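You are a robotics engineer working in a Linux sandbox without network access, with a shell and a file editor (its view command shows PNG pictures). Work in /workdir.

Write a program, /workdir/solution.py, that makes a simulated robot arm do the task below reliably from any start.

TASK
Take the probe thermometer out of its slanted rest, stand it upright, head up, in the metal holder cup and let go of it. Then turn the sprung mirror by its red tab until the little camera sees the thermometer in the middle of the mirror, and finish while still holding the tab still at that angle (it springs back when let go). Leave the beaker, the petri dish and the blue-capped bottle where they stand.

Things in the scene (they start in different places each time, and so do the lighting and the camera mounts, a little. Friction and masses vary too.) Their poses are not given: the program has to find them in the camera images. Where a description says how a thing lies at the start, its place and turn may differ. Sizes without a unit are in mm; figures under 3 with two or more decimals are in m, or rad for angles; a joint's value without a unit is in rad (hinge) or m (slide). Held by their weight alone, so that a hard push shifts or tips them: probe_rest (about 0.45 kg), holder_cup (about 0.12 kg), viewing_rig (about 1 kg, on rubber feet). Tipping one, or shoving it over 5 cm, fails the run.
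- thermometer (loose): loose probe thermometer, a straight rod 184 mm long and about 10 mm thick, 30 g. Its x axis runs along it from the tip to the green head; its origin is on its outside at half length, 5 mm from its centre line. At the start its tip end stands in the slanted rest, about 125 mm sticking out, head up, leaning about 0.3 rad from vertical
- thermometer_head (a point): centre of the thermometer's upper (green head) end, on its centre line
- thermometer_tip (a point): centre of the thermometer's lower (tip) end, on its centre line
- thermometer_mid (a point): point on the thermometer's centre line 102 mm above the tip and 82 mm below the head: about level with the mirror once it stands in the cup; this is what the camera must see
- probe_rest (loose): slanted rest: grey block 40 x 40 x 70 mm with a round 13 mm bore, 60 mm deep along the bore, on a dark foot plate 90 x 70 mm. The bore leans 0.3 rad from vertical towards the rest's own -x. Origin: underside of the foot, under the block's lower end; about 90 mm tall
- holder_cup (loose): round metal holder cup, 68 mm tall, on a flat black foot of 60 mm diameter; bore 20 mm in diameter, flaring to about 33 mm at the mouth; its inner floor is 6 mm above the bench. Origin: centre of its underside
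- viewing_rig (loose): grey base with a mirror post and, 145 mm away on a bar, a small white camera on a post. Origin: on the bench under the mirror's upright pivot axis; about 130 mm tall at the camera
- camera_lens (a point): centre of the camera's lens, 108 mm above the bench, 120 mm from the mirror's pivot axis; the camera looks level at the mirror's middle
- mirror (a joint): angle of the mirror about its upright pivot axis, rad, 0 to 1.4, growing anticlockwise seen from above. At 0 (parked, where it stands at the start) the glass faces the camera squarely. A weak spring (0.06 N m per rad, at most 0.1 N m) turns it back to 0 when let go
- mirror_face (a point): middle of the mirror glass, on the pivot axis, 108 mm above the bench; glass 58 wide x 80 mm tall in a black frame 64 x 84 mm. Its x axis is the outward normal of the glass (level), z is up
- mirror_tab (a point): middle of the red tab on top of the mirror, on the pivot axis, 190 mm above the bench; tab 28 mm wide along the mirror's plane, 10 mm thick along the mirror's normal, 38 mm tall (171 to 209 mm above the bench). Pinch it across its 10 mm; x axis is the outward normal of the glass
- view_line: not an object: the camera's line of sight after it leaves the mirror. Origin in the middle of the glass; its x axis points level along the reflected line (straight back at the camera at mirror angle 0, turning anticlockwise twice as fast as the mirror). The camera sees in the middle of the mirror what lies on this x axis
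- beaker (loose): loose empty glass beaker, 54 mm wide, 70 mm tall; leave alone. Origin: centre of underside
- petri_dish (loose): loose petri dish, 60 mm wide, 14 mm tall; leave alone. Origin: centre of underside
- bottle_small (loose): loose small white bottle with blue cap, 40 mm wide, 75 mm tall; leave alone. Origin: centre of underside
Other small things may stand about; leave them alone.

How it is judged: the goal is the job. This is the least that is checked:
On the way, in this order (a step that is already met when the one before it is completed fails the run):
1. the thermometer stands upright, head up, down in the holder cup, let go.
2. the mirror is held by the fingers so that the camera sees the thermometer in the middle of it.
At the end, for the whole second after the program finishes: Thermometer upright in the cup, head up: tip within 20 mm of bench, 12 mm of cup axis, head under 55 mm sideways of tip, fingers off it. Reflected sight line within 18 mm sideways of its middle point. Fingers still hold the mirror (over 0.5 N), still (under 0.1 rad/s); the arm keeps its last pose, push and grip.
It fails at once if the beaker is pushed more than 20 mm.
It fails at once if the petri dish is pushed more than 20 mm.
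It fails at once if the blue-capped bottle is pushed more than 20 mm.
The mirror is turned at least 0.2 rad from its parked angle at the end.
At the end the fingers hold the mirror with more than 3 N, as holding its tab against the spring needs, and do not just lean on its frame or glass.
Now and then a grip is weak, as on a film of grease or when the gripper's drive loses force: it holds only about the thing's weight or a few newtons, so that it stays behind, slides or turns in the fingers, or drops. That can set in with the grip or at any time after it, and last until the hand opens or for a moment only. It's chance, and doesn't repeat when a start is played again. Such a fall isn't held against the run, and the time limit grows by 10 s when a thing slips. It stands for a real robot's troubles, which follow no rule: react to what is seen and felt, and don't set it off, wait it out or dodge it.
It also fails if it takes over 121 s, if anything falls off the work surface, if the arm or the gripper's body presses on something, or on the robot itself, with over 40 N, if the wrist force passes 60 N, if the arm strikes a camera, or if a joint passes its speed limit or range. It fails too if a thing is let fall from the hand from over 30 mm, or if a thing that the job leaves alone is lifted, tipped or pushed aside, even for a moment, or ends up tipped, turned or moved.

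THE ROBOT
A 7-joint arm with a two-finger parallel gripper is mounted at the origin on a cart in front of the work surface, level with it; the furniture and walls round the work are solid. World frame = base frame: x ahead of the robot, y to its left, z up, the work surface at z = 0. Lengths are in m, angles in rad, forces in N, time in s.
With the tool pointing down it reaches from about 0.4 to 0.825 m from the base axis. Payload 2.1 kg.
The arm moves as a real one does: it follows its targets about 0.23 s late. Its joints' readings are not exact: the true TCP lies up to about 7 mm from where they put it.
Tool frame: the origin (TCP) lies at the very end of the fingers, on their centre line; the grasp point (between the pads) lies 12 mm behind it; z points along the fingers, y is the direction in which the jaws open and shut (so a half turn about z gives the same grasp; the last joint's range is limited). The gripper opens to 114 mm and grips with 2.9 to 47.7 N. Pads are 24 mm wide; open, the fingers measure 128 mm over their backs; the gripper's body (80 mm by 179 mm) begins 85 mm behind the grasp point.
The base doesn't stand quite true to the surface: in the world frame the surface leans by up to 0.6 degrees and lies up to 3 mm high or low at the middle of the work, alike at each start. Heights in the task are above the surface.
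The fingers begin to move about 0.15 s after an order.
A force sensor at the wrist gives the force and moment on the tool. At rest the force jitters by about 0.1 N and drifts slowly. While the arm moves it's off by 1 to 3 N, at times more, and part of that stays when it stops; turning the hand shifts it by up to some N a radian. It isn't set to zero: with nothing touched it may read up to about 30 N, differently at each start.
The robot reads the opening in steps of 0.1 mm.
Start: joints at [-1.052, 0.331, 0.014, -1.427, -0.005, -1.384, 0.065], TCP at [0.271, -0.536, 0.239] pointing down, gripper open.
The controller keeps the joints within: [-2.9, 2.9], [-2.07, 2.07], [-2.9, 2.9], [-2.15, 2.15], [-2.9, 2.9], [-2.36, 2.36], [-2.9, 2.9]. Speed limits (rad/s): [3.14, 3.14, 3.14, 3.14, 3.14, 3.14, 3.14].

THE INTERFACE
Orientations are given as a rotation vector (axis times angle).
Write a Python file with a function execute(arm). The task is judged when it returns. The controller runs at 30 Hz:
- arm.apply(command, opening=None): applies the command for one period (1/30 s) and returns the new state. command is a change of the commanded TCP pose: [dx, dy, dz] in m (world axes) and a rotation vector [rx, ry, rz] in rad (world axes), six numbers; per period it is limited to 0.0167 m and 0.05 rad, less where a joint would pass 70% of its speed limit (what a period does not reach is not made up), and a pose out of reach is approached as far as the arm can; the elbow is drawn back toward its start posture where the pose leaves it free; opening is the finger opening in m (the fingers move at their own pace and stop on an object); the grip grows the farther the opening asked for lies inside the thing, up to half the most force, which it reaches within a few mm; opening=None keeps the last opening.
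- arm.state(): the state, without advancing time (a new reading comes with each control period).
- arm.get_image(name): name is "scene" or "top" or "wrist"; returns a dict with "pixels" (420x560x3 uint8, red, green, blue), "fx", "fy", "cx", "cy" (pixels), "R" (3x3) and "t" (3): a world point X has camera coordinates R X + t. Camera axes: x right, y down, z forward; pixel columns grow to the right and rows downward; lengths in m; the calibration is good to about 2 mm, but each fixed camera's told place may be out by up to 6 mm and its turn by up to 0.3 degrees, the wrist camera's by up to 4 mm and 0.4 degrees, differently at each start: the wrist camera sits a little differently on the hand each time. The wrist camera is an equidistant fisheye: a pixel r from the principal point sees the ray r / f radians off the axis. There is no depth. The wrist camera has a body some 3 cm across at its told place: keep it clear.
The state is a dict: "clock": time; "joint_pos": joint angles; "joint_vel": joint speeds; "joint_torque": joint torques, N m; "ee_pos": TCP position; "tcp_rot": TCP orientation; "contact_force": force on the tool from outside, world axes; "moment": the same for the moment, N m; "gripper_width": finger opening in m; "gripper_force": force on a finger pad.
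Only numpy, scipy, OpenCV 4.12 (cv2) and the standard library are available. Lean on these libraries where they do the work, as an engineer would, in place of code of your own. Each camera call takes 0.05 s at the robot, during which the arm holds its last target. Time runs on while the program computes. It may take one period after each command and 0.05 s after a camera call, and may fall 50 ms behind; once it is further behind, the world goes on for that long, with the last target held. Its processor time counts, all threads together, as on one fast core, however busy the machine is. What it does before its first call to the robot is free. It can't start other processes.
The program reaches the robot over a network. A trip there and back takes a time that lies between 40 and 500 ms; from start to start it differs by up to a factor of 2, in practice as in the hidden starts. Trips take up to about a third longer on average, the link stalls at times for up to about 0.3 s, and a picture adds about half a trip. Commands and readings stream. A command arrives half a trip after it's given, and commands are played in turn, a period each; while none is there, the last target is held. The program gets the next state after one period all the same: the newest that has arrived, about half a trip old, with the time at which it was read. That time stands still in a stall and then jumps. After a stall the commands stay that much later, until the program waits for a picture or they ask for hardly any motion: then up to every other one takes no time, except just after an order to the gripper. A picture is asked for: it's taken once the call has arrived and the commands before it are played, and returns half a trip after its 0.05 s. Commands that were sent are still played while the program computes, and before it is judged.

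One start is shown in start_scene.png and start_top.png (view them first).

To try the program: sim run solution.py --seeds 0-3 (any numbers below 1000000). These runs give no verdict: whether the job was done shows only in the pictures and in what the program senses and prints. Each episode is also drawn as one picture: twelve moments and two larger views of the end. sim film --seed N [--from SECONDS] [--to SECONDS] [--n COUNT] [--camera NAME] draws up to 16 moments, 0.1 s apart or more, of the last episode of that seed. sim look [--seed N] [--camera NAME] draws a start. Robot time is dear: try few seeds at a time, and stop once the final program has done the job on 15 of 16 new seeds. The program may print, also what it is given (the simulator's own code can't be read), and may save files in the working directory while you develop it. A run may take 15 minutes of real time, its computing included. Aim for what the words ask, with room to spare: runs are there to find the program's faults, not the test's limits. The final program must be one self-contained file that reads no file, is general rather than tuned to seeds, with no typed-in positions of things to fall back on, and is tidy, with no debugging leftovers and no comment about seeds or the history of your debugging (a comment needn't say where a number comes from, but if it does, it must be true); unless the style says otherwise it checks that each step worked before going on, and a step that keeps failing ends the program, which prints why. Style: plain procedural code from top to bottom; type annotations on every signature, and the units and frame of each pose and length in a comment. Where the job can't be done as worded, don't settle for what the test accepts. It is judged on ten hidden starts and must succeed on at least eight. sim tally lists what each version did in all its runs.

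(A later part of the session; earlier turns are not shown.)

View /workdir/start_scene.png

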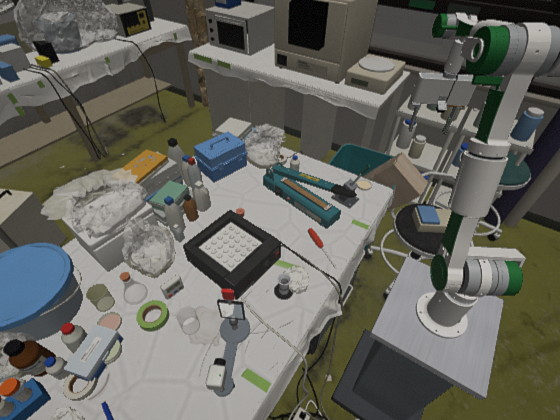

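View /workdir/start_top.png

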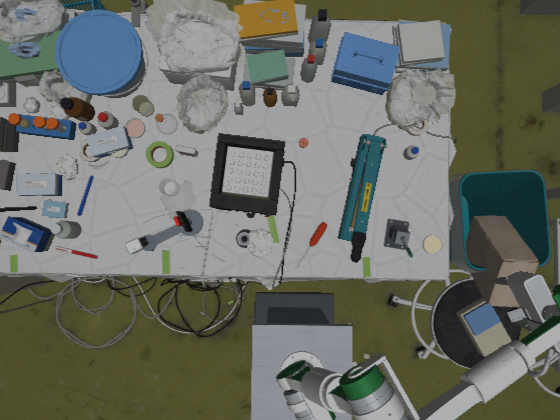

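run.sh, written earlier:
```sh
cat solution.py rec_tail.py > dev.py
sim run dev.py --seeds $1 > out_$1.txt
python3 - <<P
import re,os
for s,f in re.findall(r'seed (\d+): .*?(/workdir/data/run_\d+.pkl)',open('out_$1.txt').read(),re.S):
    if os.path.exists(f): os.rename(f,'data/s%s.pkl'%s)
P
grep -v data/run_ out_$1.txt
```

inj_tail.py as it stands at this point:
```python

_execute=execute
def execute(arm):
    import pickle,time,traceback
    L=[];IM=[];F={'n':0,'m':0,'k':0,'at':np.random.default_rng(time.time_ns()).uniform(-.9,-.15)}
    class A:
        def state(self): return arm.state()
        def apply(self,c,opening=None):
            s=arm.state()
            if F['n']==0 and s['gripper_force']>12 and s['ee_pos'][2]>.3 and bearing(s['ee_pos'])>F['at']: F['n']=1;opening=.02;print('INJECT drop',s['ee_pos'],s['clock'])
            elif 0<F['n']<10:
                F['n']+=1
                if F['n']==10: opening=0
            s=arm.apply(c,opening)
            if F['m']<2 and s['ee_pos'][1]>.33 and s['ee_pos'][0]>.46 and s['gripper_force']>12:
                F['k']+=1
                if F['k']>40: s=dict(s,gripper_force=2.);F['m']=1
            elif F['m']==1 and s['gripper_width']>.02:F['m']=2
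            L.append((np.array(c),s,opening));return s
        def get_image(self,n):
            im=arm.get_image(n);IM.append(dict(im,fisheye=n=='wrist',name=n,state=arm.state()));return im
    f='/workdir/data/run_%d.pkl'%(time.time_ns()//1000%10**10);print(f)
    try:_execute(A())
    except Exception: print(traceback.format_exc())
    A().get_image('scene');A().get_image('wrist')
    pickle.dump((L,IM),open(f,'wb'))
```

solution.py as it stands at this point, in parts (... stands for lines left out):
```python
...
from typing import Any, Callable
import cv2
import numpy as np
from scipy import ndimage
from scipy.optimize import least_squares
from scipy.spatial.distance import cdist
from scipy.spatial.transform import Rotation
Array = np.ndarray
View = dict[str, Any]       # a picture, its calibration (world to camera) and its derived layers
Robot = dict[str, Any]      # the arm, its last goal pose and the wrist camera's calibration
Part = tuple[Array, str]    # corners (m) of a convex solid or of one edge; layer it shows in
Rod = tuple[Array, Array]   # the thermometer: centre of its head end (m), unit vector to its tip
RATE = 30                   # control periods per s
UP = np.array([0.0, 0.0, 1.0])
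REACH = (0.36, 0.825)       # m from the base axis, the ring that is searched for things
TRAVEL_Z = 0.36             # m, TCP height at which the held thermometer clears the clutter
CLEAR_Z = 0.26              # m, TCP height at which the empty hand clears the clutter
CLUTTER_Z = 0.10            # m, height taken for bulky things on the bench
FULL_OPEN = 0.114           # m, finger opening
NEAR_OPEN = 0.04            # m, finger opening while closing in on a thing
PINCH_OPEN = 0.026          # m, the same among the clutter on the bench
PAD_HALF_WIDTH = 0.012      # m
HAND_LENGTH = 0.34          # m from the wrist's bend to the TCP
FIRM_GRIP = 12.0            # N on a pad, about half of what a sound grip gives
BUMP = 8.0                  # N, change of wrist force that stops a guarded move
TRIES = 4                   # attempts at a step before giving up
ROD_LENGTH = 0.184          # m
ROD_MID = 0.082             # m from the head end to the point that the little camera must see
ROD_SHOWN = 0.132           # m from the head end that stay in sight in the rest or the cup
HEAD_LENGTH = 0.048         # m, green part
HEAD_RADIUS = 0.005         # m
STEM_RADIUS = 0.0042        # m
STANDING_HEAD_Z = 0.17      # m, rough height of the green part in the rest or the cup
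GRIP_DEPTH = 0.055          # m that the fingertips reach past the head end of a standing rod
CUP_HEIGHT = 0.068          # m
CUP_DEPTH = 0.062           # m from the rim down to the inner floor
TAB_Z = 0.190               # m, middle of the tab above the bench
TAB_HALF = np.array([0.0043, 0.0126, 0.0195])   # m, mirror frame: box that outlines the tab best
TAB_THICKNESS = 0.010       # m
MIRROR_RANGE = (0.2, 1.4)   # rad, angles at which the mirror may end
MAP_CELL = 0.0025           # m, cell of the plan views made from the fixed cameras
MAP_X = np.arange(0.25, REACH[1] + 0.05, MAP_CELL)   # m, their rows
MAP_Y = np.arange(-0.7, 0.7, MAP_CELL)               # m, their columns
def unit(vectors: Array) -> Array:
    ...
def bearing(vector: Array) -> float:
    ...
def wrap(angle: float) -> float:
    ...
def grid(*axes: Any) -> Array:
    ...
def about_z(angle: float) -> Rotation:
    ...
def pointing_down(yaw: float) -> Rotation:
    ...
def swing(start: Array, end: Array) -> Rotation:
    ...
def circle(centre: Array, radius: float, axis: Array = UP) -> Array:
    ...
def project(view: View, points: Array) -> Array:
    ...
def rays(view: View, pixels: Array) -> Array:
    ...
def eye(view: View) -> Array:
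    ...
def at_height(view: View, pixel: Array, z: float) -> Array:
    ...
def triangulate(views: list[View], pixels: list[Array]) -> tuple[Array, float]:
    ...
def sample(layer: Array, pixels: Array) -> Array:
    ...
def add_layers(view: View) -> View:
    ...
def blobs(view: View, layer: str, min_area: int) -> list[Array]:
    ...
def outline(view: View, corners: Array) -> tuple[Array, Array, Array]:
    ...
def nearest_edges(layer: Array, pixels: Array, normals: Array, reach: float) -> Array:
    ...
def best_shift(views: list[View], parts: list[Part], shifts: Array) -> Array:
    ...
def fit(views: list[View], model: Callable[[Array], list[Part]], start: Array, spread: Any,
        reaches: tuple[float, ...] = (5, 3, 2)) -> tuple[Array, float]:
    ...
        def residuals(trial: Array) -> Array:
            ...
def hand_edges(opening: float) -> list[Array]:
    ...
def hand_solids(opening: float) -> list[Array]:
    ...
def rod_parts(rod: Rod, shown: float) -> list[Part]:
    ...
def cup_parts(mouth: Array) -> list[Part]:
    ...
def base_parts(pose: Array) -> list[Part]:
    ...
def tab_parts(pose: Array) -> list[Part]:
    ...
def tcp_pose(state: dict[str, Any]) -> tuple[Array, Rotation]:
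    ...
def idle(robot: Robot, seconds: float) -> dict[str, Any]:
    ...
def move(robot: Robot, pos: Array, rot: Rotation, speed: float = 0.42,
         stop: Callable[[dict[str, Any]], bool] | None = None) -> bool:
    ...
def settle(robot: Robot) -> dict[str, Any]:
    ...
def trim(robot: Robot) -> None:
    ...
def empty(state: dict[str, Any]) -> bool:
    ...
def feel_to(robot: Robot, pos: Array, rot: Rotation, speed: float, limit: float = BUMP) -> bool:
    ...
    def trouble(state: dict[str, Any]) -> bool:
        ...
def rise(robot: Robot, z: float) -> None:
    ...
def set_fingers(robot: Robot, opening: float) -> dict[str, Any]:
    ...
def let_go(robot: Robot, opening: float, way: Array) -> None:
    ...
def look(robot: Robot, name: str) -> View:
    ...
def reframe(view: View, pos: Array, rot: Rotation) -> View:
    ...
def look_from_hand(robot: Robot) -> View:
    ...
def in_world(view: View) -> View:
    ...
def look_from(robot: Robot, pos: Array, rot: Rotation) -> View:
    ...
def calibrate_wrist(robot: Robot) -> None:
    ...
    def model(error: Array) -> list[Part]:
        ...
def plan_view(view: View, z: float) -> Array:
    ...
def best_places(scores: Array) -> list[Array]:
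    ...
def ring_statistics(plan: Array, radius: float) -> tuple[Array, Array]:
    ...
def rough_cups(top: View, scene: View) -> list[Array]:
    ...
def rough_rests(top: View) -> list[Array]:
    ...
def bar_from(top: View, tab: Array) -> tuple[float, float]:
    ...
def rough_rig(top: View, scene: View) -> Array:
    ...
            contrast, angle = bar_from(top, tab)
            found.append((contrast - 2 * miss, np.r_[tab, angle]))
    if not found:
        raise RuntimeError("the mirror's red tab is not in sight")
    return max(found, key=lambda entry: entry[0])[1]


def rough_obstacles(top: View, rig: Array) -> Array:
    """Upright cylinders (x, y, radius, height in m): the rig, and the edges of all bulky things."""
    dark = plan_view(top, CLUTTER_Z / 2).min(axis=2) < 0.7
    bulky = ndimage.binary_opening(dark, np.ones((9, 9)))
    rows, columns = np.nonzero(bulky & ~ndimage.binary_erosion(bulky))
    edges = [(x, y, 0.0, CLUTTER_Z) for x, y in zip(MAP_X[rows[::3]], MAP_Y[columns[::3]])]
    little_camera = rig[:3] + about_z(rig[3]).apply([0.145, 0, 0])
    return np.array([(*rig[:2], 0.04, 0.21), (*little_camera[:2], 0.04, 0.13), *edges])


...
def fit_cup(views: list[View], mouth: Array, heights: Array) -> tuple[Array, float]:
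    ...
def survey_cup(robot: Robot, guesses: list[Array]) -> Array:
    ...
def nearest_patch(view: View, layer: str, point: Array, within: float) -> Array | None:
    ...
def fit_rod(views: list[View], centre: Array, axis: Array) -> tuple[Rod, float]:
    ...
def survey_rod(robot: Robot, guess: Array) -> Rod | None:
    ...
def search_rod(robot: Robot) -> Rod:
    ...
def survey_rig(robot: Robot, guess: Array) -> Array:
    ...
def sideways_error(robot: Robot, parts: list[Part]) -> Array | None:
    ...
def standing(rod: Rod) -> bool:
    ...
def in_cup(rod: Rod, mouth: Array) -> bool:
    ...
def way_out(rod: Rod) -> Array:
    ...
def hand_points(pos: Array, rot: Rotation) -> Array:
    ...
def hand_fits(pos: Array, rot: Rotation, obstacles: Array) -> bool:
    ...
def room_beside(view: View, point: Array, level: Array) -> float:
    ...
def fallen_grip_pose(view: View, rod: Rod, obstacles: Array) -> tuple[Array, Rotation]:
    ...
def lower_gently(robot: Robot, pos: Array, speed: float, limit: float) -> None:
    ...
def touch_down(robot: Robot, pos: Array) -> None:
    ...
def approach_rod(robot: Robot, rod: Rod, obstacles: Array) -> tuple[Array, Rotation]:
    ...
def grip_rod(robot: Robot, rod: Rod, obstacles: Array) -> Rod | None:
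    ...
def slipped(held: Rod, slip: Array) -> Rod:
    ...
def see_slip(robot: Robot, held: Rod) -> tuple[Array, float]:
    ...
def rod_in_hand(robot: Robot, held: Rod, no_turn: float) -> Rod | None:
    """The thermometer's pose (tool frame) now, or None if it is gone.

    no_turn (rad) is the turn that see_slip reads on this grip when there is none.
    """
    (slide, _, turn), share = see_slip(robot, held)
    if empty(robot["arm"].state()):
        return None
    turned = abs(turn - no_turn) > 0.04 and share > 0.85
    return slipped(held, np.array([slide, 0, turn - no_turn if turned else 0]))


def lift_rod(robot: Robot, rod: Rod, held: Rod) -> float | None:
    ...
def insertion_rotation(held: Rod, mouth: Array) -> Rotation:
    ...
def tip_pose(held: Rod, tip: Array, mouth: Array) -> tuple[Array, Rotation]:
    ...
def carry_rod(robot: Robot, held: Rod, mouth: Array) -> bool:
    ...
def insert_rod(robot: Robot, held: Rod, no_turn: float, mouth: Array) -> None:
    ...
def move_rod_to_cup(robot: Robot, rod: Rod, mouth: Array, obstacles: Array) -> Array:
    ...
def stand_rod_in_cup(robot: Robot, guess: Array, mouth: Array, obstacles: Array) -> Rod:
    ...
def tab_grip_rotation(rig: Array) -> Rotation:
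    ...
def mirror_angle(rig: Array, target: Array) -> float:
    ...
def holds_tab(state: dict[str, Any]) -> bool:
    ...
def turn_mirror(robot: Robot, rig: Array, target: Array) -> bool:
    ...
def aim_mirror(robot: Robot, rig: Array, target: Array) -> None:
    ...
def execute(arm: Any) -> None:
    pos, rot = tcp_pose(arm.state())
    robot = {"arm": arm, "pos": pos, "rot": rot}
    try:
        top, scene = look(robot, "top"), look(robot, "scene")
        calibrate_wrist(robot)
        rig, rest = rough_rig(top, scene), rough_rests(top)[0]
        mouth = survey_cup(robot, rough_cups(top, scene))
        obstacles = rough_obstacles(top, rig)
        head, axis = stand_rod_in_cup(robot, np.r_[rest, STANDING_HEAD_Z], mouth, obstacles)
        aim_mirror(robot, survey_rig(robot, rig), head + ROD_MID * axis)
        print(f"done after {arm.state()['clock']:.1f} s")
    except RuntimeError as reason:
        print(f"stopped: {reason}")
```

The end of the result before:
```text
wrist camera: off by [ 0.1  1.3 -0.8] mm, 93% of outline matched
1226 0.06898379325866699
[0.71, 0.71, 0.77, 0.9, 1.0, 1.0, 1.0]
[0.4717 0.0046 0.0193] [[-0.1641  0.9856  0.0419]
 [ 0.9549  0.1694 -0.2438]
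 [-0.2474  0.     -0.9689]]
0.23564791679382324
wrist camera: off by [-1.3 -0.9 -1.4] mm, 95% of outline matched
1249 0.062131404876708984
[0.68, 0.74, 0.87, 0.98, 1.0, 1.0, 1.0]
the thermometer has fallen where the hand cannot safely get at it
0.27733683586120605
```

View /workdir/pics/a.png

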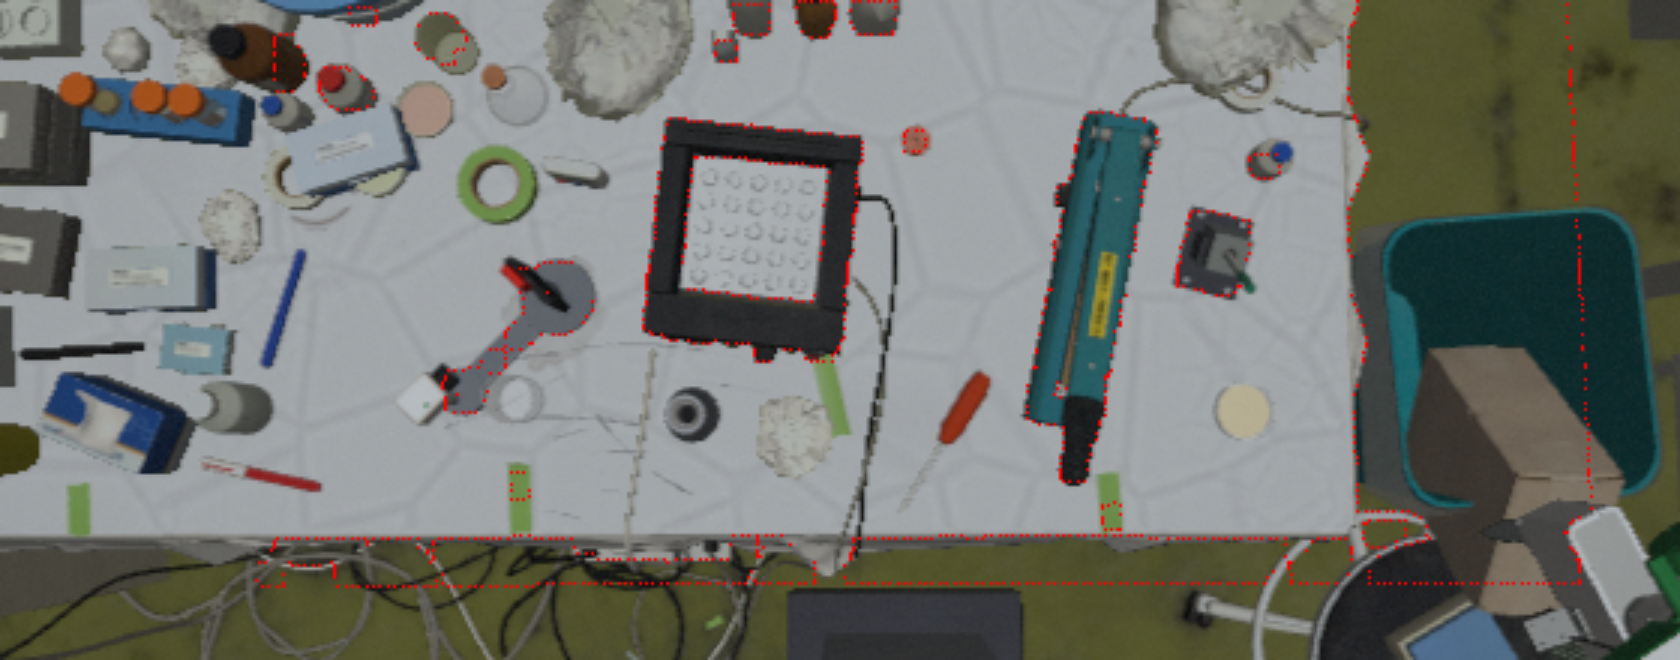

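```bash
cd /workdir; python3 - <<'E'
s=open('solution.py').read()
def rep(a,b):
    global s
    assert s.count(a)==1,(a,s.count(a));s=s.replace(a,b)
rep("def rough_obstacles(top: View, rig: Array)","def rough_obstacles(top: View, rig: Array, mouth: Array)")
rep("the rig, and the edges of all bulky things.","the rig, the cup, bulky things' edges.")
rep("    return np.array([(*rig[:2], 0.04, 0.21), (*little_camera[:2], 0.04, 0.13), *edges])","    return np.array([(*rig[:2], 0.04, 0.21), (*little_camera[:2], 0.04, 0.13),\n                     (*mouth[:2], 0.03, CUP_HEIGHT), *edges])")
rep("rough_obstacles(top, rig)","rough_obstacles(top, rig, mouth)")
open('solution.py','w').write(s)
t=open('inj_tail.py').read()
open('inj_tail.py','w').write(t.replace("uniform(-.9,-.15)","uniform(-.23,-.21)"))
t=t.replace("uniform(-.9,-.15)","uniform(8,9)")+'''
_carry=carry_rod
def carry_rod(robot,held,mouth,once=[]):
    if once: return _carry(robot,held,mouth)
    once.append(1);rot=swing(-UP,np.array([0,.25,-1.]))*pointing_down(-.5)
    p=np.array([.52,-.235,.012])-rot.apply(held[0]+ROD_LENGTH*held[1])
    move(robot,np.r_[p[:2],.27],rot);move(robot,p,rot,.1);settle(robot);print('INJECT topple');set_fingers(robot,.114);rise(robot,.28);return False
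'''
open('top_tail.py','w').write(t)
E
sed 's/rec_tail/top_tail/' run.sh > top.sh; bash top.sh 1; bash inj.sh 9
```

```text
seed 1: ran (62.78 s, 0.76 s of it while the program computed)
  peaks (forces smoothed over 0.04 s; joint_speed as a share of its limit): {'wrist_N': 1.49, 'joint_speed': 0.39}
  printed:
    wrist camera: off by [-0.8 -2.7  0.1] mm, 95% of outline matched
    cup: mouth at [0.4202 0.1855 0.0693], 96% of outline matched
    thermometer: head at [ 0.5771 -0.2794  0.1927], axis [ 0.344 -0.099 -0.934], 86% of outline matched
    poor grip: 0.0098 m, 11.1 N
    thermometer: head at [ 0.5771 -0.2795  0.1929], axis [ 0.346 -0.1   -0.933], 87% of outline matched
    in hand: slid 1.0 mm, turned 0.009 rad, 97% of outline matched
    INJECT topple
    the thermometer dropped
    thermometer: head at [ 0.5962 -0.3817  0.0035], axis [-0.298  0.954 -0.007], 94% of outline matched
    stopped: the thermometer has fallen where the hand cannot safely get at it
seed 1 drawn, picture: /workdir/pics/film_59_1.png
1 run
seed 9: ran (118.29 s, 0.74 s of it while the program computed)
  peaks (forces smoothed over 0.04 s; joint_speed as a share of its limit): {'wrist_N': 19.49, 'joint_speed': 0.41}
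  printed:
    wrist camera: off by [ 0.1  1.3 -0.8] mm, 93% of outline matched
    cup: mouth at [0.4405 0.2752 0.0695], 99% of outline matched
    thermometer: head at [ 0.5446 -0.3233  0.1921], axis [ 0.32  -0.149 -0.936], 90% of outline matched
    in hand: slid 1.0 mm, turned 0.021 rad, 89% of outline matched
    INJECT drop [ 0.5704033  -0.12209468  0.36085119] 33.4917
    the thermometer dropped
    thermometer: head at [0.4669 0.0814 0.0397], axis [ 0.109 -0.968 -0.225], 92% of outline matched
    in hand: slid -1.1 mm, turned 0.016 rad, 96% of outline matched
    in hand: slid -0.8 mm, turned 0.006 rad, 35% of outline matched
    in hand: slid -0.9 mm, turned 0.000 rad, 49% of outline matched
    thermometer: head at [0.4099 0.2919 0.1853], axis [ 0.21  -0.104 -0.972], 89% of outline matched
    rig: tab at [0.4884 0.4228 0.1931 2.0454], base at [4.8840e-01 4.2420e-01 1.1000e-03 2.0561e+00], 97% and 83% of outline matched
    no sound hold on the tab: easing it back to grip again
    mirror: at 1.121 rad, sight line 0.8 mm from the thermometer
    done after 115.7 s
seed 9 drawn, picture: /workdir/pics/film_60_9.png
1 run
```

```bash
cd /workdir; python3 - <<'E'
s=open('solution.py').read()
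a='''    turned = abs(turn - no_turn) > 0.04 and share > 0.85
'''
assert a in s
s=s.replace(a,'''    if share < 0.3:
        return held
'''+a)
open('solution.py','w').write(s)
E
awk 'length>100{print FILENAME": "FNR": "length}' solution.py; python3 -m pyflakes solution.py 2>&1 | head; wc -l solution.py; sed -n '1,60p;255,420p' solution.py
```

```bash
cd /workdir; sed -n '490,$p' solution.py
```

```text
solution.py: 598: 101
solution.py: 668: 102
solution.py: 712: 101
solution.py: 917: 101
1004 solution.py
"""Stand the probe thermometer in the holder cup, then aim the sprung mirror at it.

The fixed cameras give rough places. The wrist camera, calibrated against the fingers it sees,
refines each of them by fitting the thing's known outline to the edges in a few pictures.

Lengths are in m, angles in rad, forces in N, times in s. Positions and rotations are in the
world frame unless a comment names another frame.
"""
from typing import Any, Callable

import cv2
import numpy as np
from scipy import ndimage
from scipy.optimize import least_squares
from scipy.spatial.distance import cdist
from scipy.spatial.transform import Rotation

Array = np.ndarray
View = dict[str, Any]       # a picture, its calibration (world to camera) and its derived layers
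Robot = dict[str, Any]      # the arm, its last goal pose and the wrist camera's calibration
Part = tuple[Array, str]    # corners (m) of a convex solid or of one edge; layer it shows in
Rod = tuple[Array, Array]   # the thermometer: centre of its head end (m), unit vector to its tip

RATE = 30                   # control periods per s
UP = np.array([0.0, 0.0, 1.0])
REACH = (0.36, 0.825)       # m from the base axis, the ring that is searched for things
TRAVEL_Z = 0.36             # m, TCP height at which the held thermometer clears the clutter
CLEAR_Z = 0.26              # m, TCP height at which the empty hand clears the clutter
CLUTTER_Z = 0.10            # m, height taken for bulky things on the bench
FULL_OPEN = 0.114           # m, finger opening
NEAR_OPEN = 0.04            # m, finger opening while closing in on a thing
PINCH_OPEN = 0.026          # m, the same among the clutter on the bench
PAD_HALF_WIDTH = 0.012      # m
HAND_LENGTH = 0.34          # m from the wrist's bend to the TCP
FIRM_GRIP = 12.0            # N on a pad, about half of what a sound grip gives
BUMP = 8.0                  # N, change of wrist force that stops a guarded move
TRIES = 4                   # attempts at a step before giving up

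ROD_LENGTH = 0.184          # m
ROD_MID = 0.082             # m from the head end to the point that the little camera must see
ROD_SHOWN = 0.132           # m from the head end that stay in sight in the rest or the cup
HEAD_LENGTH = 0.048         # m, green part
HEAD_RADIUS = 0.005         # m
STEM_RADIUS = 0.0042        # m
STANDING_HEAD_Z = 0.17      # m, rough height of the green part in the rest or the cup
GRIP_DEPTH = 0.055          # m that the fingertips reach past the head end of a standing rod
CUP_HEIGHT = 0.068          # m
CUP_DEPTH = 0.062           # m from the rim down to the inner floor
TAB_Z = 0.190               # m, middle of the tab above the bench
TAB_HALF = np.array([0.0043, 0.0126, 0.0195])   # m, mirror frame: box that outlines the tab best
TAB_THICKNESS = 0.010       # m
MIRROR_RANGE = (0.2, 1.4)   # rad, angles at which the mirror may end

MAP_CELL = 0.0025           # m, cell of the plan views made from the fixed cameras
MAP_X = np.arange(0.25, REACH[1] + 0.05, MAP_CELL)   # m, their rows
MAP_Y = np.arange(-0.7, 0.7, MAP_CELL)               # m, their columns


# ---------------------------------------------------------------- geometry

    return start + change * spread, np.sum(abs(result.fun[len(start):]) < 1) / max(visible, 1)


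# ---------------------------------------------------------------- shapes

def hand_edges(opening: float) -> list[Array]:
    """Edges (m, tool frame) of the fingers and the gripper's body that the wrist camera sees."""
    finger = np.array([                                 # mm; y counts from the face of the pad
        [(12, 6.8, -4), (12, 10.4, -86)], [(12.2, 3.5, 0), (12.2, 5.5, 0)],
        [(-12, 3.4, -61), (-12, 3.4, -70)], [(-12, 1.3, -5), (-12, 1.3, -54)],
        [(-10, -0.4, -2), (9, -0.4, -2)], [(-10, 3.1, -58.5), (10, 3.1, -58.5)],
    ]) / 1000 + [0, opening / 2, 0]
    body = np.array([(26.3, -40, -120), (26.3, 40, -120)]) / 1000
    return [*finger, *(finger * [1, -1, 1]), body]


def hand_solids(opening: float) -> list[Array]:
    """Corners (m, tool frame) of boxes round the parts of the hand that block the wrist camera."""
    finger = grid([-0.013, 0.013], [opening / 2 + 0.001, opening / 2 + 0.012], [0.002, -0.1])
    carrier = grid([-0.013, 0.015], [opening / 2 + 0.004, opening / 2 + 0.06], [-0.088, -0.1])
    body = grid([-0.04, 0.028], np.linspace(-0.09, 0.09, 9), [-0.12])
    strips = [body[[n, n + 1, n + 9, n + 10]] for n in range(8)]
    return [finger, finger * [1, -1, 1], carrier, carrier * [1, -1, 1], *strips]


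def rod_parts(rod: Rod, shown: float) -> list[Part]:
    """The thermometer's head, and its stem as far as shown (m) from the head end."""
    head, axis = rod
    head_ring, stem_ring = (circle(head, radius, axis) for radius in (HEAD_RADIUS, STEM_RADIUS))
    return [(np.vstack([head_ring, head_ring + HEAD_LENGTH * axis]), "green"),
            (np.vstack([stem_ring + HEAD_LENGTH * axis, stem_ring + shown * axis]), "colour")]


def cup_parts(mouth: Array) -> list[Part]:
    """Both edges of the cup's rim, and its throat, given the centre (m) of its mouth."""
    return [(circle(mouth, 0.0207), "colour"), (circle(mouth, 0.0167), "colour"),
            (circle(mouth - 0.010 * UP, 0.010), "colour")]


def base_parts(pose: Array) -> list[Part]:
    """The rig's discs and bar. pose: its origin (m), and the bearing (rad) of its camera."""
    shapes = [circle(np.array([0, 0, 0.008]), 0.0427), circle(np.array([0.145, 0, 0.008]), 0.0261)]
    shapes += [grid([0.05, 0.115], [side], [0.004]) for side in (-0.0155, 0.0155)]
    turn = about_z(pose[3])
    return [(pose[:3] + turn.apply(shape), "colour") for shape in shapes]


def tab_parts(pose: Array) -> list[Part]:
    """The mirror's tab. pose: its middle (m), and the bearing (rad) of the glass's normal."""
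    return [(pose[:3] + about_z(pose[3]).apply(grid(*[[-1, 1]] * 3) * TAB_HALF), "red")]


# ---------------------------------------------------------------- moving and looking

def tcp_pose(state: dict[str, Any]) -> tuple[Array, Rotation]:
    """The measured position (m) and rotation of the TCP."""
    return np.array(state["ee_pos"]), Rotation.from_rotvec(state["tcp_rot"])


def idle(robot: Robot, seconds: float) -> dict[str, Any]:
    for _ in range(max(1, round(seconds * RATE))):
        state = robot["arm"].apply(np.zeros(6))
    return state


def move(robot: Robot, pos: Array, rot: Rotation, speed: float = 0.42,
         stop: Callable[[dict[str, Any]], bool] | None = None) -> bool:
    """Send the TCP smoothly to pos (m) and rot, on an arc round the base, at up to speed (m/s).

    Returns False if the stop test cut the move short.
    """
    polar = [np.array([np.hypot(*p[:2]), bearing(p), p[2]]) for p in (robot["pos"], pos)]
    turn = (rot * robot["rot"].inv()).as_rotvec()
    distance = np.linalg.norm((polar[1] - polar[0]) * [1, max(polar[0][0], polar[1][0]), 1])
    seconds = max(np.pi / 2 * max(distance / speed, np.linalg.norm(turn) / 1.0),
                  np.sqrt(distance / 0.2), 0.2)
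    shares = (1 - np.cos(np.linspace(0, np.pi, int(seconds * RATE) + 2))) / 2
    for share, part in zip(shares[1:], np.diff(shares)):
        radius, angle, z = polar[0] + share * (polar[1] - polar[0])
        point = np.array([radius * np.cos(angle), radius * np.sin(angle), z])
        state = robot["arm"].apply(np.r_[point - robot["pos"], part * turn])
        robot["pos"], robot["rot"] = point, Rotation.from_rotvec(part * turn) * robot["rot"]
        if stop is not None and stop(state):
            return False
    return True


def settle(robot: Robot) -> dict[str, Any]:
    """Wait until the arm has come to rest, and return its state."""
    past = []
    while len(past) < 2 * RATE:
        state = idle(robot, 0)
        pos, rot = tcp_pose(state)
        past.append((state["clock"], np.r_[pos - robot["pos"],
                                           0.2 * (rot * robot["rot"].inv()).as_rotvec()]))
        earlier = [error for clock, error in past if clock < state["clock"] - 0.12]
        if (len(past) > 12 and earlier and np.linalg.norm(past[-1][1] - earlier[-1]) < 0.0004
                and np.linalg.norm(past[-1][1]) < 0.006):
            break
    return state


def trim(robot: Robot) -> None:
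    """Let the arm come to rest and take out what is left between it and its goal."""
    for _ in range(2):
        goal = robot["pos"], robot["rot"]
        pos, rot = tcp_pose(settle(robot))
        miss, twist = np.linalg.norm(goal[0] - pos), (goal[1] * rot.inv()).magnitude()
        if miss < 0.0007 and twist < 0.003:
            return
        if miss > 0.03 or twist > 0.2:
            raise RuntimeError(f"the arm cannot reach {goal[0].round(3)}")
        robot["pos"], robot["rot"] = pos, rot
        move(robot, *goal)
    settle(robot)


def empty(state: dict[str, Any]) -> bool:
    """Whether the fingers have shut on nothing."""
    return state["gripper_width"] < 0.004


def feel_to(robot: Robot, pos: Array, rot: Rotation, speed: float, limit: float = BUMP) -> bool:
    """From rest, move to pos (m) and rot at up to speed (m/s).

    Stops and returns False on meeting a force over limit (N) or losing what the fingers hold.
    """
    zero = np.array(robot["arm"].state()["contact_force"])

    def trouble(state: dict[str, Any]) -> bool:
        return np.linalg.norm(state["contact_force"] - zero) > limit or empty(state)

    arrived = move(robot, pos, rot, speed, trouble)
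    return not trouble(settle(robot)) and arrived


def rise(robot: Robot, z: float) -> None:
    """Go straight up to the TCP height z (m), unless already above it."""
    if robot["pos"][2] < z:
        move(robot, np.r_[robot["pos"][:2], z], robot["rot"], 0.2)


def set_fingers(robot: Robot, opening: float) -> dict[str, Any]:
    """Order an opening (m), wait until the fingers reach it or hold something; return the state."""
    robot["arm"].apply(np.zeros(6), opening)
    for _ in range(2 * RATE):
        state = idle(robot, 0)
        if abs(state["gripper_width"] - opening) < 0.002:
            break
        if opening == 0 and state["gripper_force"] > 1.0:
            return idle(robot, 0.2)
    return state


def let_go(robot: Robot, opening: float, way: Array) -> None:
    """Open the fingers to opening (m), draw them back in the direction way and go up clear."""
    set_fingers(robot, opening)
    move(robot, robot["pos"] + 0.07 * way, robot["rot"], 0.2)
    rise(robot, CLEAR_Z)
    robot["arm"].apply(np.zeros(6), FULL_OPEN)


def look(robot: Robot, name: str) -> View:
    return add_layers(dict(robot["arm"].get_image(name), fisheye=name == "wrist"))
```

```text
    """Mean and spread of the brightness on a ring of the radius (m) round each cell."""
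    across = np.arange(-16, 17)
    kernel = np.maximum(0, 1 - abs(np.hypot(*np.meshgrid(across, across)) - radius / MAP_CELL))
    mean, square = (cv2.filter2D(plan ** power, -1, kernel / kernel.sum()) for power in (1, 2))
    return mean, np.sqrt(np.maximum(square - mean ** 2, 0))


def rough_cups(top: View, scene: View) -> list[Array]:
    """Likely places (x, y in m) of the cup, a dark bore in a bright grey rim, best first."""
    plan = plan_view(top, CUP_HEIGHT - 0.008)
    tint = cv2.blur(np.ptp(plan, axis=2), (11, 11))
    plan = plan.mean(axis=2)
    bore, flare, rim, bench = (ring_statistics(plan, r) for r in (0.005, 0.013, 0.018, 0.035))
    from_above = 0.5 * (flare[0] + rim[0]) + 0.3 * bench[0] - 1.3 * bore[0] - flare[1] - rim[1]
    plan = plan_view(scene, CUP_HEIGHT).mean(axis=2)
    bore, flare, rim = (ring_statistics(plan, r) for r in (0.008, 0.013, 0.018))
    from_side = rim[0] - 0.5 * (bore[0] + flare[0] + rim[1])
    return best_places(from_above + ndimage.maximum_filter(from_side, 9) - tint)


def rough_rests(top: View) -> list[Array]:
    """Likely places (x, y in m) of the rest, a dark grey 90 x 70 mm plate, best first."""
    plan = plan_view(top, 0.02)
    dark = ((plan.mean(axis=2) < 0.72) & (np.ptp(plan, axis=2) < 0.17)).astype(np.float32)
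    cells = grid(*[np.arange(-28, 29) * MAP_CELL] * 2, [0])
    scores = []
    for angle in np.linspace(0, np.pi, 12, endpoint=False):
        beyond = np.max(abs(about_z(angle).apply(cells)[:, :2]) - [0.045, 0.035], axis=1)
        plate, border = beyond < -0.002, (beyond > 0.004) & (beyond < 0.012)
        kernel = plate / plate.sum() - border / border.sum()
        scores.append(cv2.filter2D(dark, -1, kernel.reshape(57, 57)))
    return best_places(np.max(scores, axis=0))


def bar_from(top: View, tab: Array) -> tuple[float, float]:
    """Contrast and bearing (rad) of the clearest dark bar that runs out from under a point (m)."""
    angles = np.linspace(-np.pi, np.pi, 180, endpoint=False)
    strips = grid([-0.03, 0.0, 0.03], np.linspace(0.06, 0.11, 11), [0])[:, [1, 0, 2]]   # m
    points = np.array([about_z(angle).apply(strips) for angle in angles]) + tab * [1, 1, 0]
    left, bar, right = sample(top["colour"].mean(axis=2),
                              project(top, points)).reshape(-1, 3, 11).transpose(1, 0, 2)
    contrast = np.percentile(np.minimum(left, right) - bar, 25, axis=1)
    contrast = ndimage.uniform_filter1d(contrast, 5, mode="wrap")
    return contrast.max(), angles[np.argmax(contrast)]


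def rough_rig(top: View, scene: View) -> Array:
    """The tab's middle (m), a red thing at its height over a bar, and the bar's bearing (rad)."""
    asides = [patch.mean(axis=0) for patch in blobs(scene, "red", 30)]
    found = []
    for patch in blobs(top, "red", 10):
        above = patch.mean(axis=0)
        tab = at_height(top, above, TAB_Z)
        miss = min((np.linalg.norm(np.cross(rays(scene, aside), tab - eye(scene)))
                    for aside in asides), default=np.inf)
        if REACH[0] < np.hypot(*tab[:2]) < REACH[1] and miss < 0.035:
            contrast, angle = bar_from(top, tab)
            found.append((contrast - 2 * miss, np.r_[tab, angle]))
    if not found:
        raise RuntimeError("the mirror's red tab is not in sight")
    return max(found, key=lambda entry: entry[0])[1]


def rough_obstacles(top: View, rig: Array, mouth: Array) -> Array:
    """Upright cylinders (x, y, radius, height in m): the rig, the cup, bulky things' edges."""
    dark = plan_view(top, CLUTTER_Z / 2).min(axis=2) < 0.7
    bulky = ndimage.binary_opening(dark, np.ones((9, 9)))
    rows, columns = np.nonzero(bulky & ~ndimage.binary_erosion(bulky))
    edges = [(x, y, 0.0, CLUTTER_Z) for x, y in zip(MAP_X[rows[::3]], MAP_Y[columns[::3]])]
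    little_camera = rig[:3] + about_z(rig[3]).apply([0.145, 0, 0])
    return np.array([(*rig[:2], 0.04, 0.21), (*little_camera[:2], 0.04, 0.13),
                     (*mouth[:2], 0.03, CUP_HEIGHT), *edges])


# ---------------------------------------------------------------- exact places, wrist camera

def fit_cup(views: list[View], mouth: Array, heights: Array) -> tuple[Array, float]:
    """Refine the centre (m) of the cup's mouth, trying the changes of height (m); and its match."""
    for span, step in ((0.018, 0.0015), (0.003, 0.0006)):   # m
        across = np.arange(-span, span + step / 2, step)
        mouth = mouth + best_shift(views, cup_parts(mouth), grid(across, across, heights))
        heights = heights / 3
    return fit(views, cup_parts, mouth, [0.002, 0.002, np.ptp(heights) + 1e-5], (1.5, 1.5))


def survey_cup(robot: Robot, guesses: list[Array]) -> Array:
    """The centre (m) of the cup's mouth, from its likely places (x, y in m)."""
    for guess in guesses[:TRIES]:
        mouth, rot = np.r_[guess, CUP_HEIGHT], pointing_down(bearing(guess))
        rise(robot, CLEAR_Z)
        views = [look_from(robot, np.r_[guess, CLEAR_Z] + rot.apply([0, side, 0]), rot)
                 for side in (0.06, -0.045)]   # m, tool frame
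        mouth, share = fit_cup(views, mouth, np.linspace(-0.009, 0.009, 7))
        print(f"cup: mouth at {mouth.round(4)}, {share:.0%} of outline matched")
        if share > 0.65:
            return mouth
    raise RuntimeError("the holder cup is not found")


def nearest_patch(view: View, layer: str, point: Array, within: float) -> Array | None:
    """Pixels of the layer's patch closest to a point (m), if its ray passes within (m) of it."""
    patches = blobs(view, layer, 50)
    misses = [np.linalg.norm(np.cross(rays(view, patch.mean(axis=0)), point - eye(view)))
              for patch in patches]
    return patches[np.argmin(misses)] if patches and min(misses) < within else None


def fit_rod(views: list[View], centre: Array, axis: Array) -> tuple[Rod, float]:
    """Refine the thermometer's pose from its green part's centre (m) and its axis; and its match."""
    shown = ROD_SHOWN if axis[2] < -0.8 else ROD_LENGTH
    pose, share = fit(views, lambda p: rod_parts((p[:3], unit(p[3:])), shown),
                      np.r_[centre - axis * HEAD_LENGTH / 2, axis],
                      [0.005] * 3 + [0.1] * 3, (7, 4, 2))
    return (pose[:3], unit(pose[3:])), share


def survey_rod(robot: Robot, guess: Array) -> Rod | None:
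    """The pose of the thermometer, if its green part lies near guess (m)."""
    rot = pointing_down(bearing(guess))
    rise(robot, CLEAR_Z)
    views, patches, within = [], [], 0.1
    for offset in ([-0.01, 0, -0.02], [0.04, -0.04, 0], [0.04, 0.04, 0]):   # m, tool frame
        views.append(look_from(robot, np.r_[guess[:2], CLEAR_Z] + rot.apply(offset), rot))
        patches.append(nearest_patch(views[-1], "green", guess, within))
        if patches[-1] is None:
            return None
        if len(views) == 1:
            guess, within = at_height(views[0], patches[0].mean(axis=0), guess[2]), 0.06
        else:
            guess, within = triangulate(views, [patch.mean(axis=0) for patch in patches])[0], 0.03
    # Each patch spans a plane through its camera; the rod lies along all three planes.
    planes = [np.linalg.svd(rays(view, patch), full_matrices=False)[2][2]
              for view, patch in zip(views, patches)]
    line = np.linalg.svd(planes)[2][2]
    rod, share = max((fit_rod(views, guess, axis) for axis in (line, -line) if axis[2] < 0.6),
                     key=lambda result: result[1])
    print(f"thermometer: head at {rod[0].round(4)}, axis {rod[1].round(3)}, "
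          f"{share:.0%} of outline matched")
    return rod if share > 0.55 else None


def search_rod(robot: Robot) -> Rod:
    """Sweep the bench with the wrist camera for a thermometer that is not where it was expected."""
    rise(robot, TRAVEL_Z)
    here = bearing(robot["pos"])
    for angle in sorted((-0.7, -0.25, 0.2, 0.65), key=lambda a: abs(a - here)):   # rad
        view = look_from(robot, about_z(angle).apply([0.54, 0, TRAVEL_Z]), pointing_down(angle))
        for patch in blobs(view, "green", 50):
            point = at_height(view, patch.mean(axis=0), 0.05)
            if len(patch) < 700 and REACH[0] < np.hypot(*point[:2]) < REACH[1]:
                rod = survey_rod(robot, point)
                if rod is not None:
                    return rod
    raise RuntimeError("the thermometer is not in sight")


def survey_rig(robot: Robot, guess: Array) -> Array:
    """The tab's middle (m) and the bearing (rad) of the little camera, refined from a guess."""
    rot, ahead = tab_grip_rotation(guess), about_z(guess[3]).apply([1.0, 0, 0])
    rise(robot, CLEAR_Z)
    for attempt in range(TRIES):
        above = np.r_[guess[:2], CLEAR_Z + 0.01 + 0.015 * attempt]
        views = [look_from(robot, above + side * ahead, rot) for side in (0.06, -0.035)]
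        patches = [nearest_patch(view, "red", guess[:3], 0.035) for view in views]
        if any(patch is None for patch in patches):
            continue
        middle, _ = triangulate(views, [patch.mean(axis=0) for patch in patches])
        tab, tab_share = fit(views, tab_parts, np.r_[middle, guess[3]], [0.005] * 3 + [0.1])
        base, share = fit(views, base_parts, np.r_[tab[:3] - TAB_Z * UP, tab[3]],
                          [0.003] * 3 + [0.1], (10, 6, 3, 2))
        print(f"rig: tab at {tab.round(4)}, base at {base.round(4)}, "
              f"{tab_share:.0%} and {share:.0%} of outline matched")
        if min(tab_share, share) > 0.55 and np.linalg.norm(base[:2] - tab[:2]) < 0.008:
            return np.r_[tab[:3], base[3]]
    raise RuntimeError("the viewing rig is not recognised")


def sideways_error(robot: Robot, parts: list[Part]) -> Array | None:
    """Come to rest and see how far (m) across the tool's axis parts are from where they should be."""
    trim(robot)
    across = robot["rot"].as_matrix()[:, :2]
    shift, share = fit([in_world(look_from_hand(robot))],
                       lambda s: [(corners + across @ s, layer) for corners, layer in parts],
                       np.zeros(2), 0.003, (8, 4, 2))
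    return across @ shift if share > 0.5 else None


# ---------------------------------------------------------------- the thermometer

def standing(rod: Rod) -> bool:
    return rod[1][2] < -0.82


def in_cup(rod: Rod, mouth: Array) -> bool:
    """Whether the thermometer stands head up on the floor of the cup with that mouth (m)."""
    tip = rod[0] + ROD_LENGTH * rod[1] - (mouth - CUP_DEPTH * UP)
    return standing(rod) and np.hypot(*tip[:2]) < 0.012 and tip[2] < 0.012


def way_out(rod: Rod) -> Array:
    """The direction in which the thermometer is lifted, and against which it is approached."""
    return -rod[1] if standing(rod) else UP


def hand_points(pos: Array, rot: Rotation) -> Array:
    """Points (m) that fill the hand when the TCP is at pos (m) and rot."""
    boxes = [((-0.012, -0.028, -0.09), (0.012, 0.028, 0)),         # m, tool frame: fingers,
             ((-0.05, -0.09, -0.2), (0.04, 0.09, -0.09)),          # body,
             ((0.04, -0.025, -0.2), (0.092, 0.025, -0.16)),        # camera,
             ((-0.05, -0.05, -HAND_LENGTH), (0.05, 0.05, -0.2))]   # wrist
    return pos + rot.apply(np.vstack([grid(*np.linspace(*box, 8).T) for box in boxes]))


def hand_fits(pos: Array, rot: Rotation, obstacles: Array) -> bool:
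    """Whether the hand can come straight down to the TCP pose pos (m), rot past the obstacles."""
    points = hand_points(pos, rot)
    near = obstacles[np.linalg.norm(obstacles[:, :2] - pos[:2], axis=1) < 0.3]
    gaps = cdist(points[:, :2], near[:, :2]) - near[:, 2]
    return not np.any((gaps < 0.007) & (points[:, 2:] < near[:, 3] + 0.007))


def room_beside(view: View, point: Array, level: Array) -> float:
    """Share of bare bench where the fingers go to pinch a rod that runs along level at point (m)."""
    sides = np.linspace(0.008, 0.024, 9)
    spots = grid(np.linspace(-0.022, 0.014, 19), np.r_[-sides, sides])   # m along and across it
    pixels = project(view, point + spots @ [level, np.cross(UP, level)])
    return float(sample(view["bench"] * view["clear"], pixels[None]).mean())


def fallen_grip_pose(view: View, rod: Rod, obstacles: Array) -> tuple[Array, Rotation]:
    """TCP position (m) and rotation for pinching a fallen thermometer from above.

    The hand leans over the head end, which leaves less for the wrist to bend when standing it up.
    """
    head, axis = rod
    level = unit(axis * [1, 1, 0])
    for lean, yaw, back in grid([0.45, 0.35, 0.25, 0.15], bearing(axis) + np.array([0, np.pi]),
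                                [0.035, 0.025, 0.045, 0.055, 0.015, 0.065]):   # rad, rad, m
        point = head + back * axis
        pos = point + (PAD_HALF_WIDTH * np.sin(lean) - HEAD_RADIUS) * UP
        rot = swing(-UP, np.sin(lean) * level - np.cos(lean) * UP) * pointing_down(yaw)
        wrist = pos - rot.apply([0, 0, HAND_LENGTH])
        heights_at_cup = (head + ROD_LENGTH * axis - hand_points(pos, rot)) @ axis
        if (abs(wrap(yaw - bearing(head))) < 2.4 and REACH[0] < np.hypot(*wrist[:2]) < REACH[1]
                and heights_at_cup.min() > CLUTTER_Z and room_beside(view, point, level) > 0.97
                and hand_fits(pos, rot, obstacles)):
            return pos, rot
    raise RuntimeError("the thermometer has fallen where the hand cannot safely get at it")


def lower_gently(robot: Robot, pos: Array, speed: float, limit: float) -> None:
    """Lower the hand among the clutter to pos (m) at speed (m/s); give up at a force limit (N)."""
    if not feel_to(robot, pos, robot["rot"], speed, limit):
        rise(robot, CLEAR_Z)
        raise RuntimeError("something stands in the way of the fallen thermometer")


def touch_down(robot: Robot, pos: Array) -> None:
    """Lower the fingertips in small steps onto a surface that they should meet at about pos (m)."""
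    rot, step = robot["rot"], 0.0012 * UP
    lower_gently(robot, pos + 4 * step, 0.015, 3.0)
    for _ in range(7):
        if not feel_to(robot, robot["pos"] - step, rot, 0.03, limit=2.0):
            move(robot, tcp_pose(robot["arm"].state())[0] + step / 2, rot)
            settle(robot)
            return


def approach_rod(robot: Robot, rod: Rod, obstacles: Array) -> tuple[Array, Rotation]:
    """Bring the fingers to just short of the thermometer; returns the TCP pose (m) of the grip."""
    head, axis = rod
    if standing(rod):
        yaw = bearing(head) + wrap(2 * (bearing(axis) - bearing(head))) / 2
        rot = swing(-UP, axis) * pointing_down(yaw)
        robot["arm"].apply(np.zeros(6), NEAR_OPEN)
        move(robot, head - 0.03 * axis, rot, 0.2)
        return head + GRIP_DEPTH * axis, rot
    pos, rot = fallen_grip_pose(in_world(look_from_hand(robot)), rod, obstacles)
    robot["arm"].apply(np.zeros(6), PINCH_OPEN)
    move(robot, np.r_[pos[:2], CLEAR_Z], rot)
    settle(robot)
    lower_gently(robot, pos + 0.025 * UP, 0.08, BUMP)
    return pos, rot


def grip_rod(robot: Robot, rod: Rod, obstacles: Array) -> Rod | None:
    """Grip the thermometer; returns its pose in the tool frame, or None if the grip is poor."""
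    pos, rot = approach_rod(robot, rod, obstacles)
    shift = sideways_error(robot, rod_parts(rod, ROD_SHOWN)[:1])
    if shift is None:
        print("the thermometer is not where it was seen")
        return None
    if not standing(rod):
        touch_down(robot, pos + shift)
    elif not feel_to(robot, pos + shift, rot, 0.08):
        print("the fingers met something on the way to the thermometer")
        return None
    state = set_fingers(robot, 0)
    if empty(state) or state["gripper_width"] > 0.012 or state["gripper_force"] < FIRM_GRIP:
        print(f"poor grip: {state['gripper_width']:.4f} m, {state['gripper_force']:.1f} N")
        return None
    pos, rot = tcp_pose(state)
    in_plane = np.array([1, 0, 1])   # the pads centre the rod between them
    return (rot.inv().apply(rod[0] + shift - pos) * in_plane,
            unit(rot.inv().apply(rod[1]) * in_plane))


def slipped(held: Rod, slip: Array) -> Rod:
    """A pose (tool frame) after a slide (m) tipwards, a shift (m) in y and a turn (rad) about y."""
    head, axis = held
    pivot = head + axis * (slip[0] - head @ axis) / 2
    turn = Rotation.from_euler("y", slip[2])
    return pivot + turn.apply(head + slip[0] * axis - pivot) + [0, slip[1], 0], turn.apply(axis)


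def see_slip(robot: Robot, held: Rod) -> tuple[Array, float]:
    """How the thermometer seems to have slipped from held (tool frame), and its match."""
    view = look_from_hand(robot)
    slides = np.arange(-0.02, 0.06, 0.001)[:, None] * held[1]
    slide = best_shift([view], rod_parts(held, ROD_SHOWN)[:1], slides) @ held[1]
    slip, share = fit([view], lambda s: rod_parts(slipped(held, s), ROD_SHOWN)[:1],
                      np.array([slide, 0, 0]), [0.005, 0.001, 0.05], (6, 3, 2))
    print(f"in hand: slid {1000 * slip[0]:.1f} mm, turned {slip[2]:.3f} rad, "
          f"{share:.0%} of outline matched")
    return slip, share


def rod_in_hand(robot: Robot, held: Rod, no_turn: float) -> Rod | None:
    """The thermometer's pose (tool frame) now, or None if it is gone.

    no_turn (rad) is the turn that see_slip reads on this grip when there is none.
    """
    (slide, _, turn), share = see_slip(robot, held)
    if empty(robot["arm"].state()):
        return None
    if share < 0.3:
        return held
    turned = abs(turn - no_turn) > 0.04 and share > 0.85
    return slipped(held, np.array([slide, 0, turn - no_turn if turned else 0]))


def lift_rod(robot: Robot, rod: Rod, held: Rod) -> float | None:
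    """Lift the thermometer clear; returns the no_turn reading (rad) of rod_in_hand.

    If it slips at the first short pull it is put back, and the result is None.
    """
    start, rot, way = robot["pos"], robot["rot"], way_out(rod)
    free = feel_to(robot, start + 0.02 * way, rot, 0.06)
    (slide, _, turn), _ = see_slip(robot, held)
    if not free or slide > 0.006 or robot["arm"].state()["gripper_force"] < FIRM_GRIP:
        print("the thermometer slips or sticks: putting it back")
        feel_to(robot, start + np.clip(slide + 0.002, 0.002, 0.02) * way, rot, 0.04)
        return None
    # A standing rod leaves the rest's bore even if it slides to the ends of the fingers.
    distance, speed = (0.125, 0.12) if standing(rod) else (CLEAR_Z - start[2], 0.2)
    return turn if move(robot, start + distance * way, rot, speed, empty) else None


def insertion_rotation(held: Rod, mouth: Array) -> Rotation:
    """Tool rotation that holds the thermometer (tool frame) upright over the cup's mouth (m).

    A hand that has to lean far does so across the line to the base, where the wrist can follow.
    """
    yaw = bearing(mouth)
    if abs(held[1][0]) > 0.5:
        yaw += -1.3 if held[1][0] > 0 else np.pi - 1.3
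    return pointing_down(yaw) * swing(held[1], UP)


def tip_pose(held: Rod, tip: Array, mouth: Array) -> tuple[Array, Rotation]:
    """TCP position (m) and rotation that hold the thermometer upright with its tip at tip (m)."""
    rot = insertion_rotation(held, mouth)
    return tip - rot.apply(held[0] + ROD_LENGTH * held[1]), rot


def carry_rod(robot: Robot, held: Rod, mouth: Array) -> bool:
    """Take the thermometer to a point well above the cup's mouth (m); False if it drops."""
    pos, rot = tip_pose(held, mouth + 0.055 * UP, mouth)
    level = pointing_down(bearing(robot["pos"]))
    route = [(np.r_[robot["pos"][:2], TRAVEL_Z], level),
             (np.r_[pos[:2], TRAVEL_Z], rot), (pos, rot)]
    return all(move(robot, *pose, 0.27, empty) for pose in route)


def insert_rod(robot: Robot, held: Rod, no_turn: float, mouth: Array) -> None:
    """Lower the thermometer until its tip is at the floor of the cup, unless it drops in first."""
    for attempt in range(TRIES):
        trim(robot)
        now = rod_in_hand(robot, held, no_turn)
        if now is None:
            return
        if attempt > 0:
            mouth, _ = fit_cup([in_world(look_from_hand(robot))], mouth, np.zeros(1))
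        above, (pos, rot) = robot["pos"], tip_pose(now, mouth - (CUP_DEPTH - 0.002) * UP, mouth)
        if np.linalg.norm((pos - above)[:2]) > 0.002:
            move(robot, np.r_[pos[:2], above[2]], rot)
            trim(robot)
        if feel_to(robot, pos, rot, 0.07):
            return
        pos, rot = tcp_pose(robot["arm"].state())
        move(robot, pos + 0.001 * UP, rot)
        now = rod_in_hand(robot, held, no_turn)
        if now is None or (pos + rot.apply(now[0] + ROD_LENGTH * now[1]) - mouth)[2] < -0.045:
            return
        print("the thermometer caught on the cup: trying again")
        move(robot, above, rot, 0.1)
    raise RuntimeError("the thermometer does not go into the cup")


def move_rod_to_cup(robot: Robot, rod: Rod, mouth: Array, obstacles: Array) -> Array:
    """One attempt at standing the thermometer in the cup; returns where (m) to look for it next."""
    held = grip_rod(robot, rod, obstacles)
    no_turn = None if held is None else lift_rod(robot, rod, held)
    if no_turn is None:
        let_go(robot, NEAR_OPEN if standing(rod) else PINCH_OPEN, way_out(rod))
        return rod[0] + rod[1] * HEAD_LENGTH / 2
    if not carry_rod(robot, held, mouth):
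        print("the thermometer dropped")
        below = np.r_[tcp_pose(robot["arm"].state())[0][:2], 0.05]
        set_fingers(robot, FULL_OPEN)
        return below
    insert_rod(robot, held, no_turn, mouth)
    let_go(robot, FULL_OPEN, -robot["rot"].apply(UP))
    return np.r_[mouth[:2], STANDING_HEAD_Z]


def stand_rod_in_cup(robot: Robot, guess: Array, mouth: Array, obstacles: Array) -> Rod:
    """Get the thermometer from near guess (m) into the cup; returns the pose it is seen in there."""
    rod = survey_rod(robot, guess) or search_rod(robot)
    for _ in range(TRIES):
        guess = move_rod_to_cup(robot, rod, mouth, obstacles)
        rod = survey_rod(robot, guess) or search_rod(robot)
        if in_cup(rod, mouth):
            return rod
    raise RuntimeError("the thermometer keeps ending up outside the cup")


# ---------------------------------------------------------------- the mirror

def tab_grip_rotation(rig: Array) -> Rotation:
    """Tool rotation that pinches the parked tab, leaving the wrist room to turn it."""
    natural = bearing(rig) - 0.4
    return pointing_down(natural + wrap(2 * (rig[3] + np.pi / 2 - natural)) / 2)


def mirror_angle(rig: Array, target: Array) -> float:
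    """The mirror angle (rad) that reflects the little camera's sight onto target (m)."""
    angle = (bearing(target - rig[:3]) - rig[3]) % (2 * np.pi) / 2
    if not MIRROR_RANGE[0] < angle < MIRROR_RANGE[1]:
        raise RuntimeError(f"the mirror would need {angle:.2f} rad, which is outside its range")
    return angle


def holds_tab(state: dict[str, Any]) -> bool:
    """Whether the pads press firmly and lie flat on the tab, so that it faces as they do."""
    return (state["gripper_force"] > FIRM_GRIP
            and abs(state["gripper_width"] - TAB_THICKNESS) < 0.0005)


def turn_mirror(robot: Robot, rig: Array, target: Array) -> bool:
    """Turn the gripped tab to aim at target (m); False if the grip or the aim does not hold."""
    parked = tab_grip_rotation(rig)
    angle = mirror_angle(rig, target)
    for _ in range(TRIES):
        if not move(robot, robot["pos"], about_z(angle) * parked, stop=lambda s: not holds_tab(s)):
            return False
        settle(robot)
        view = in_world(look_from_hand(robot))
        base, share = fit([view], base_parts, rig - np.r_[TAB_Z * UP, 0], [0.003] * 3 + [0.03])
        normal = rig[3] + (view["rot"] * parked.inv()).as_rotvec()[2]
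        sight = 2 * normal - (base[3] if share > 0.55 else rig[3])
        error = wrap(bearing(target - rig[:3]) - sight)
        miss = error * np.linalg.norm((target - rig[:3])[:2])
        print(f"mirror: at {angle:.3f} rad, sight line {1000 * miss:.1f} mm from the thermometer")
        if abs(miss) < 0.003:
            return all(holds_tab(idle(robot, 0)) for _ in range(RATE // 3))
        angle += error / 2
    return False


def aim_mirror(robot: Robot, rig: Array, target: Array) -> None:
    """Grip the tab and hold the mirror so that the little camera sees target (m) in its middle."""
    parked = tab_grip_rotation(rig)
    for _ in range(TRIES):
        robot["arm"].apply(np.zeros(6), NEAR_OPEN)
        move(robot, rig[:3] + 0.035 * UP, parked)
        shift = sideways_error(robot, tab_parts(rig))
        if shift is not None:
            rig = rig + np.r_[shift, 0]
            if (feel_to(robot, rig[:3] - 0.013 * UP, parked, 0.06)
                    and holds_tab(set_fingers(robot, 0)) and turn_mirror(robot, rig, target)):
                return
        print("no sound hold on the tab: easing it back to grip again")
        move(robot, robot["pos"], parked)
        settle(robot)
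        set_fingers(robot, NEAR_OPEN)
    raise RuntimeError("the mirror cannot be held at its angle")


# ---------------------------------------------------------------- the job

def execute(arm: Any) -> None:
    pos, rot = tcp_pose(arm.state())
    robot = {"arm": arm, "pos": pos, "rot": rot}
    try:
        top, scene = look(robot, "top"), look(robot, "scene")
        calibrate_wrist(robot)
        rig, rest = rough_rig(top, scene), rough_rests(top)[0]
        mouth = survey_cup(robot, rough_cups(top, scene))
        obstacles = rough_obstacles(top, rig, mouth)
        head, axis = stand_rod_in_cup(robot, np.r_[rest, STANDING_HEAD_Z], mouth, obstacles)
        aim_mirror(robot, survey_rig(robot, rig), head + ROD_MID * axis)
        print(f"done after {arm.state()['clock']:.1f} s")
    except RuntimeError as reason:
        print(f"stopped: {reason}")
```

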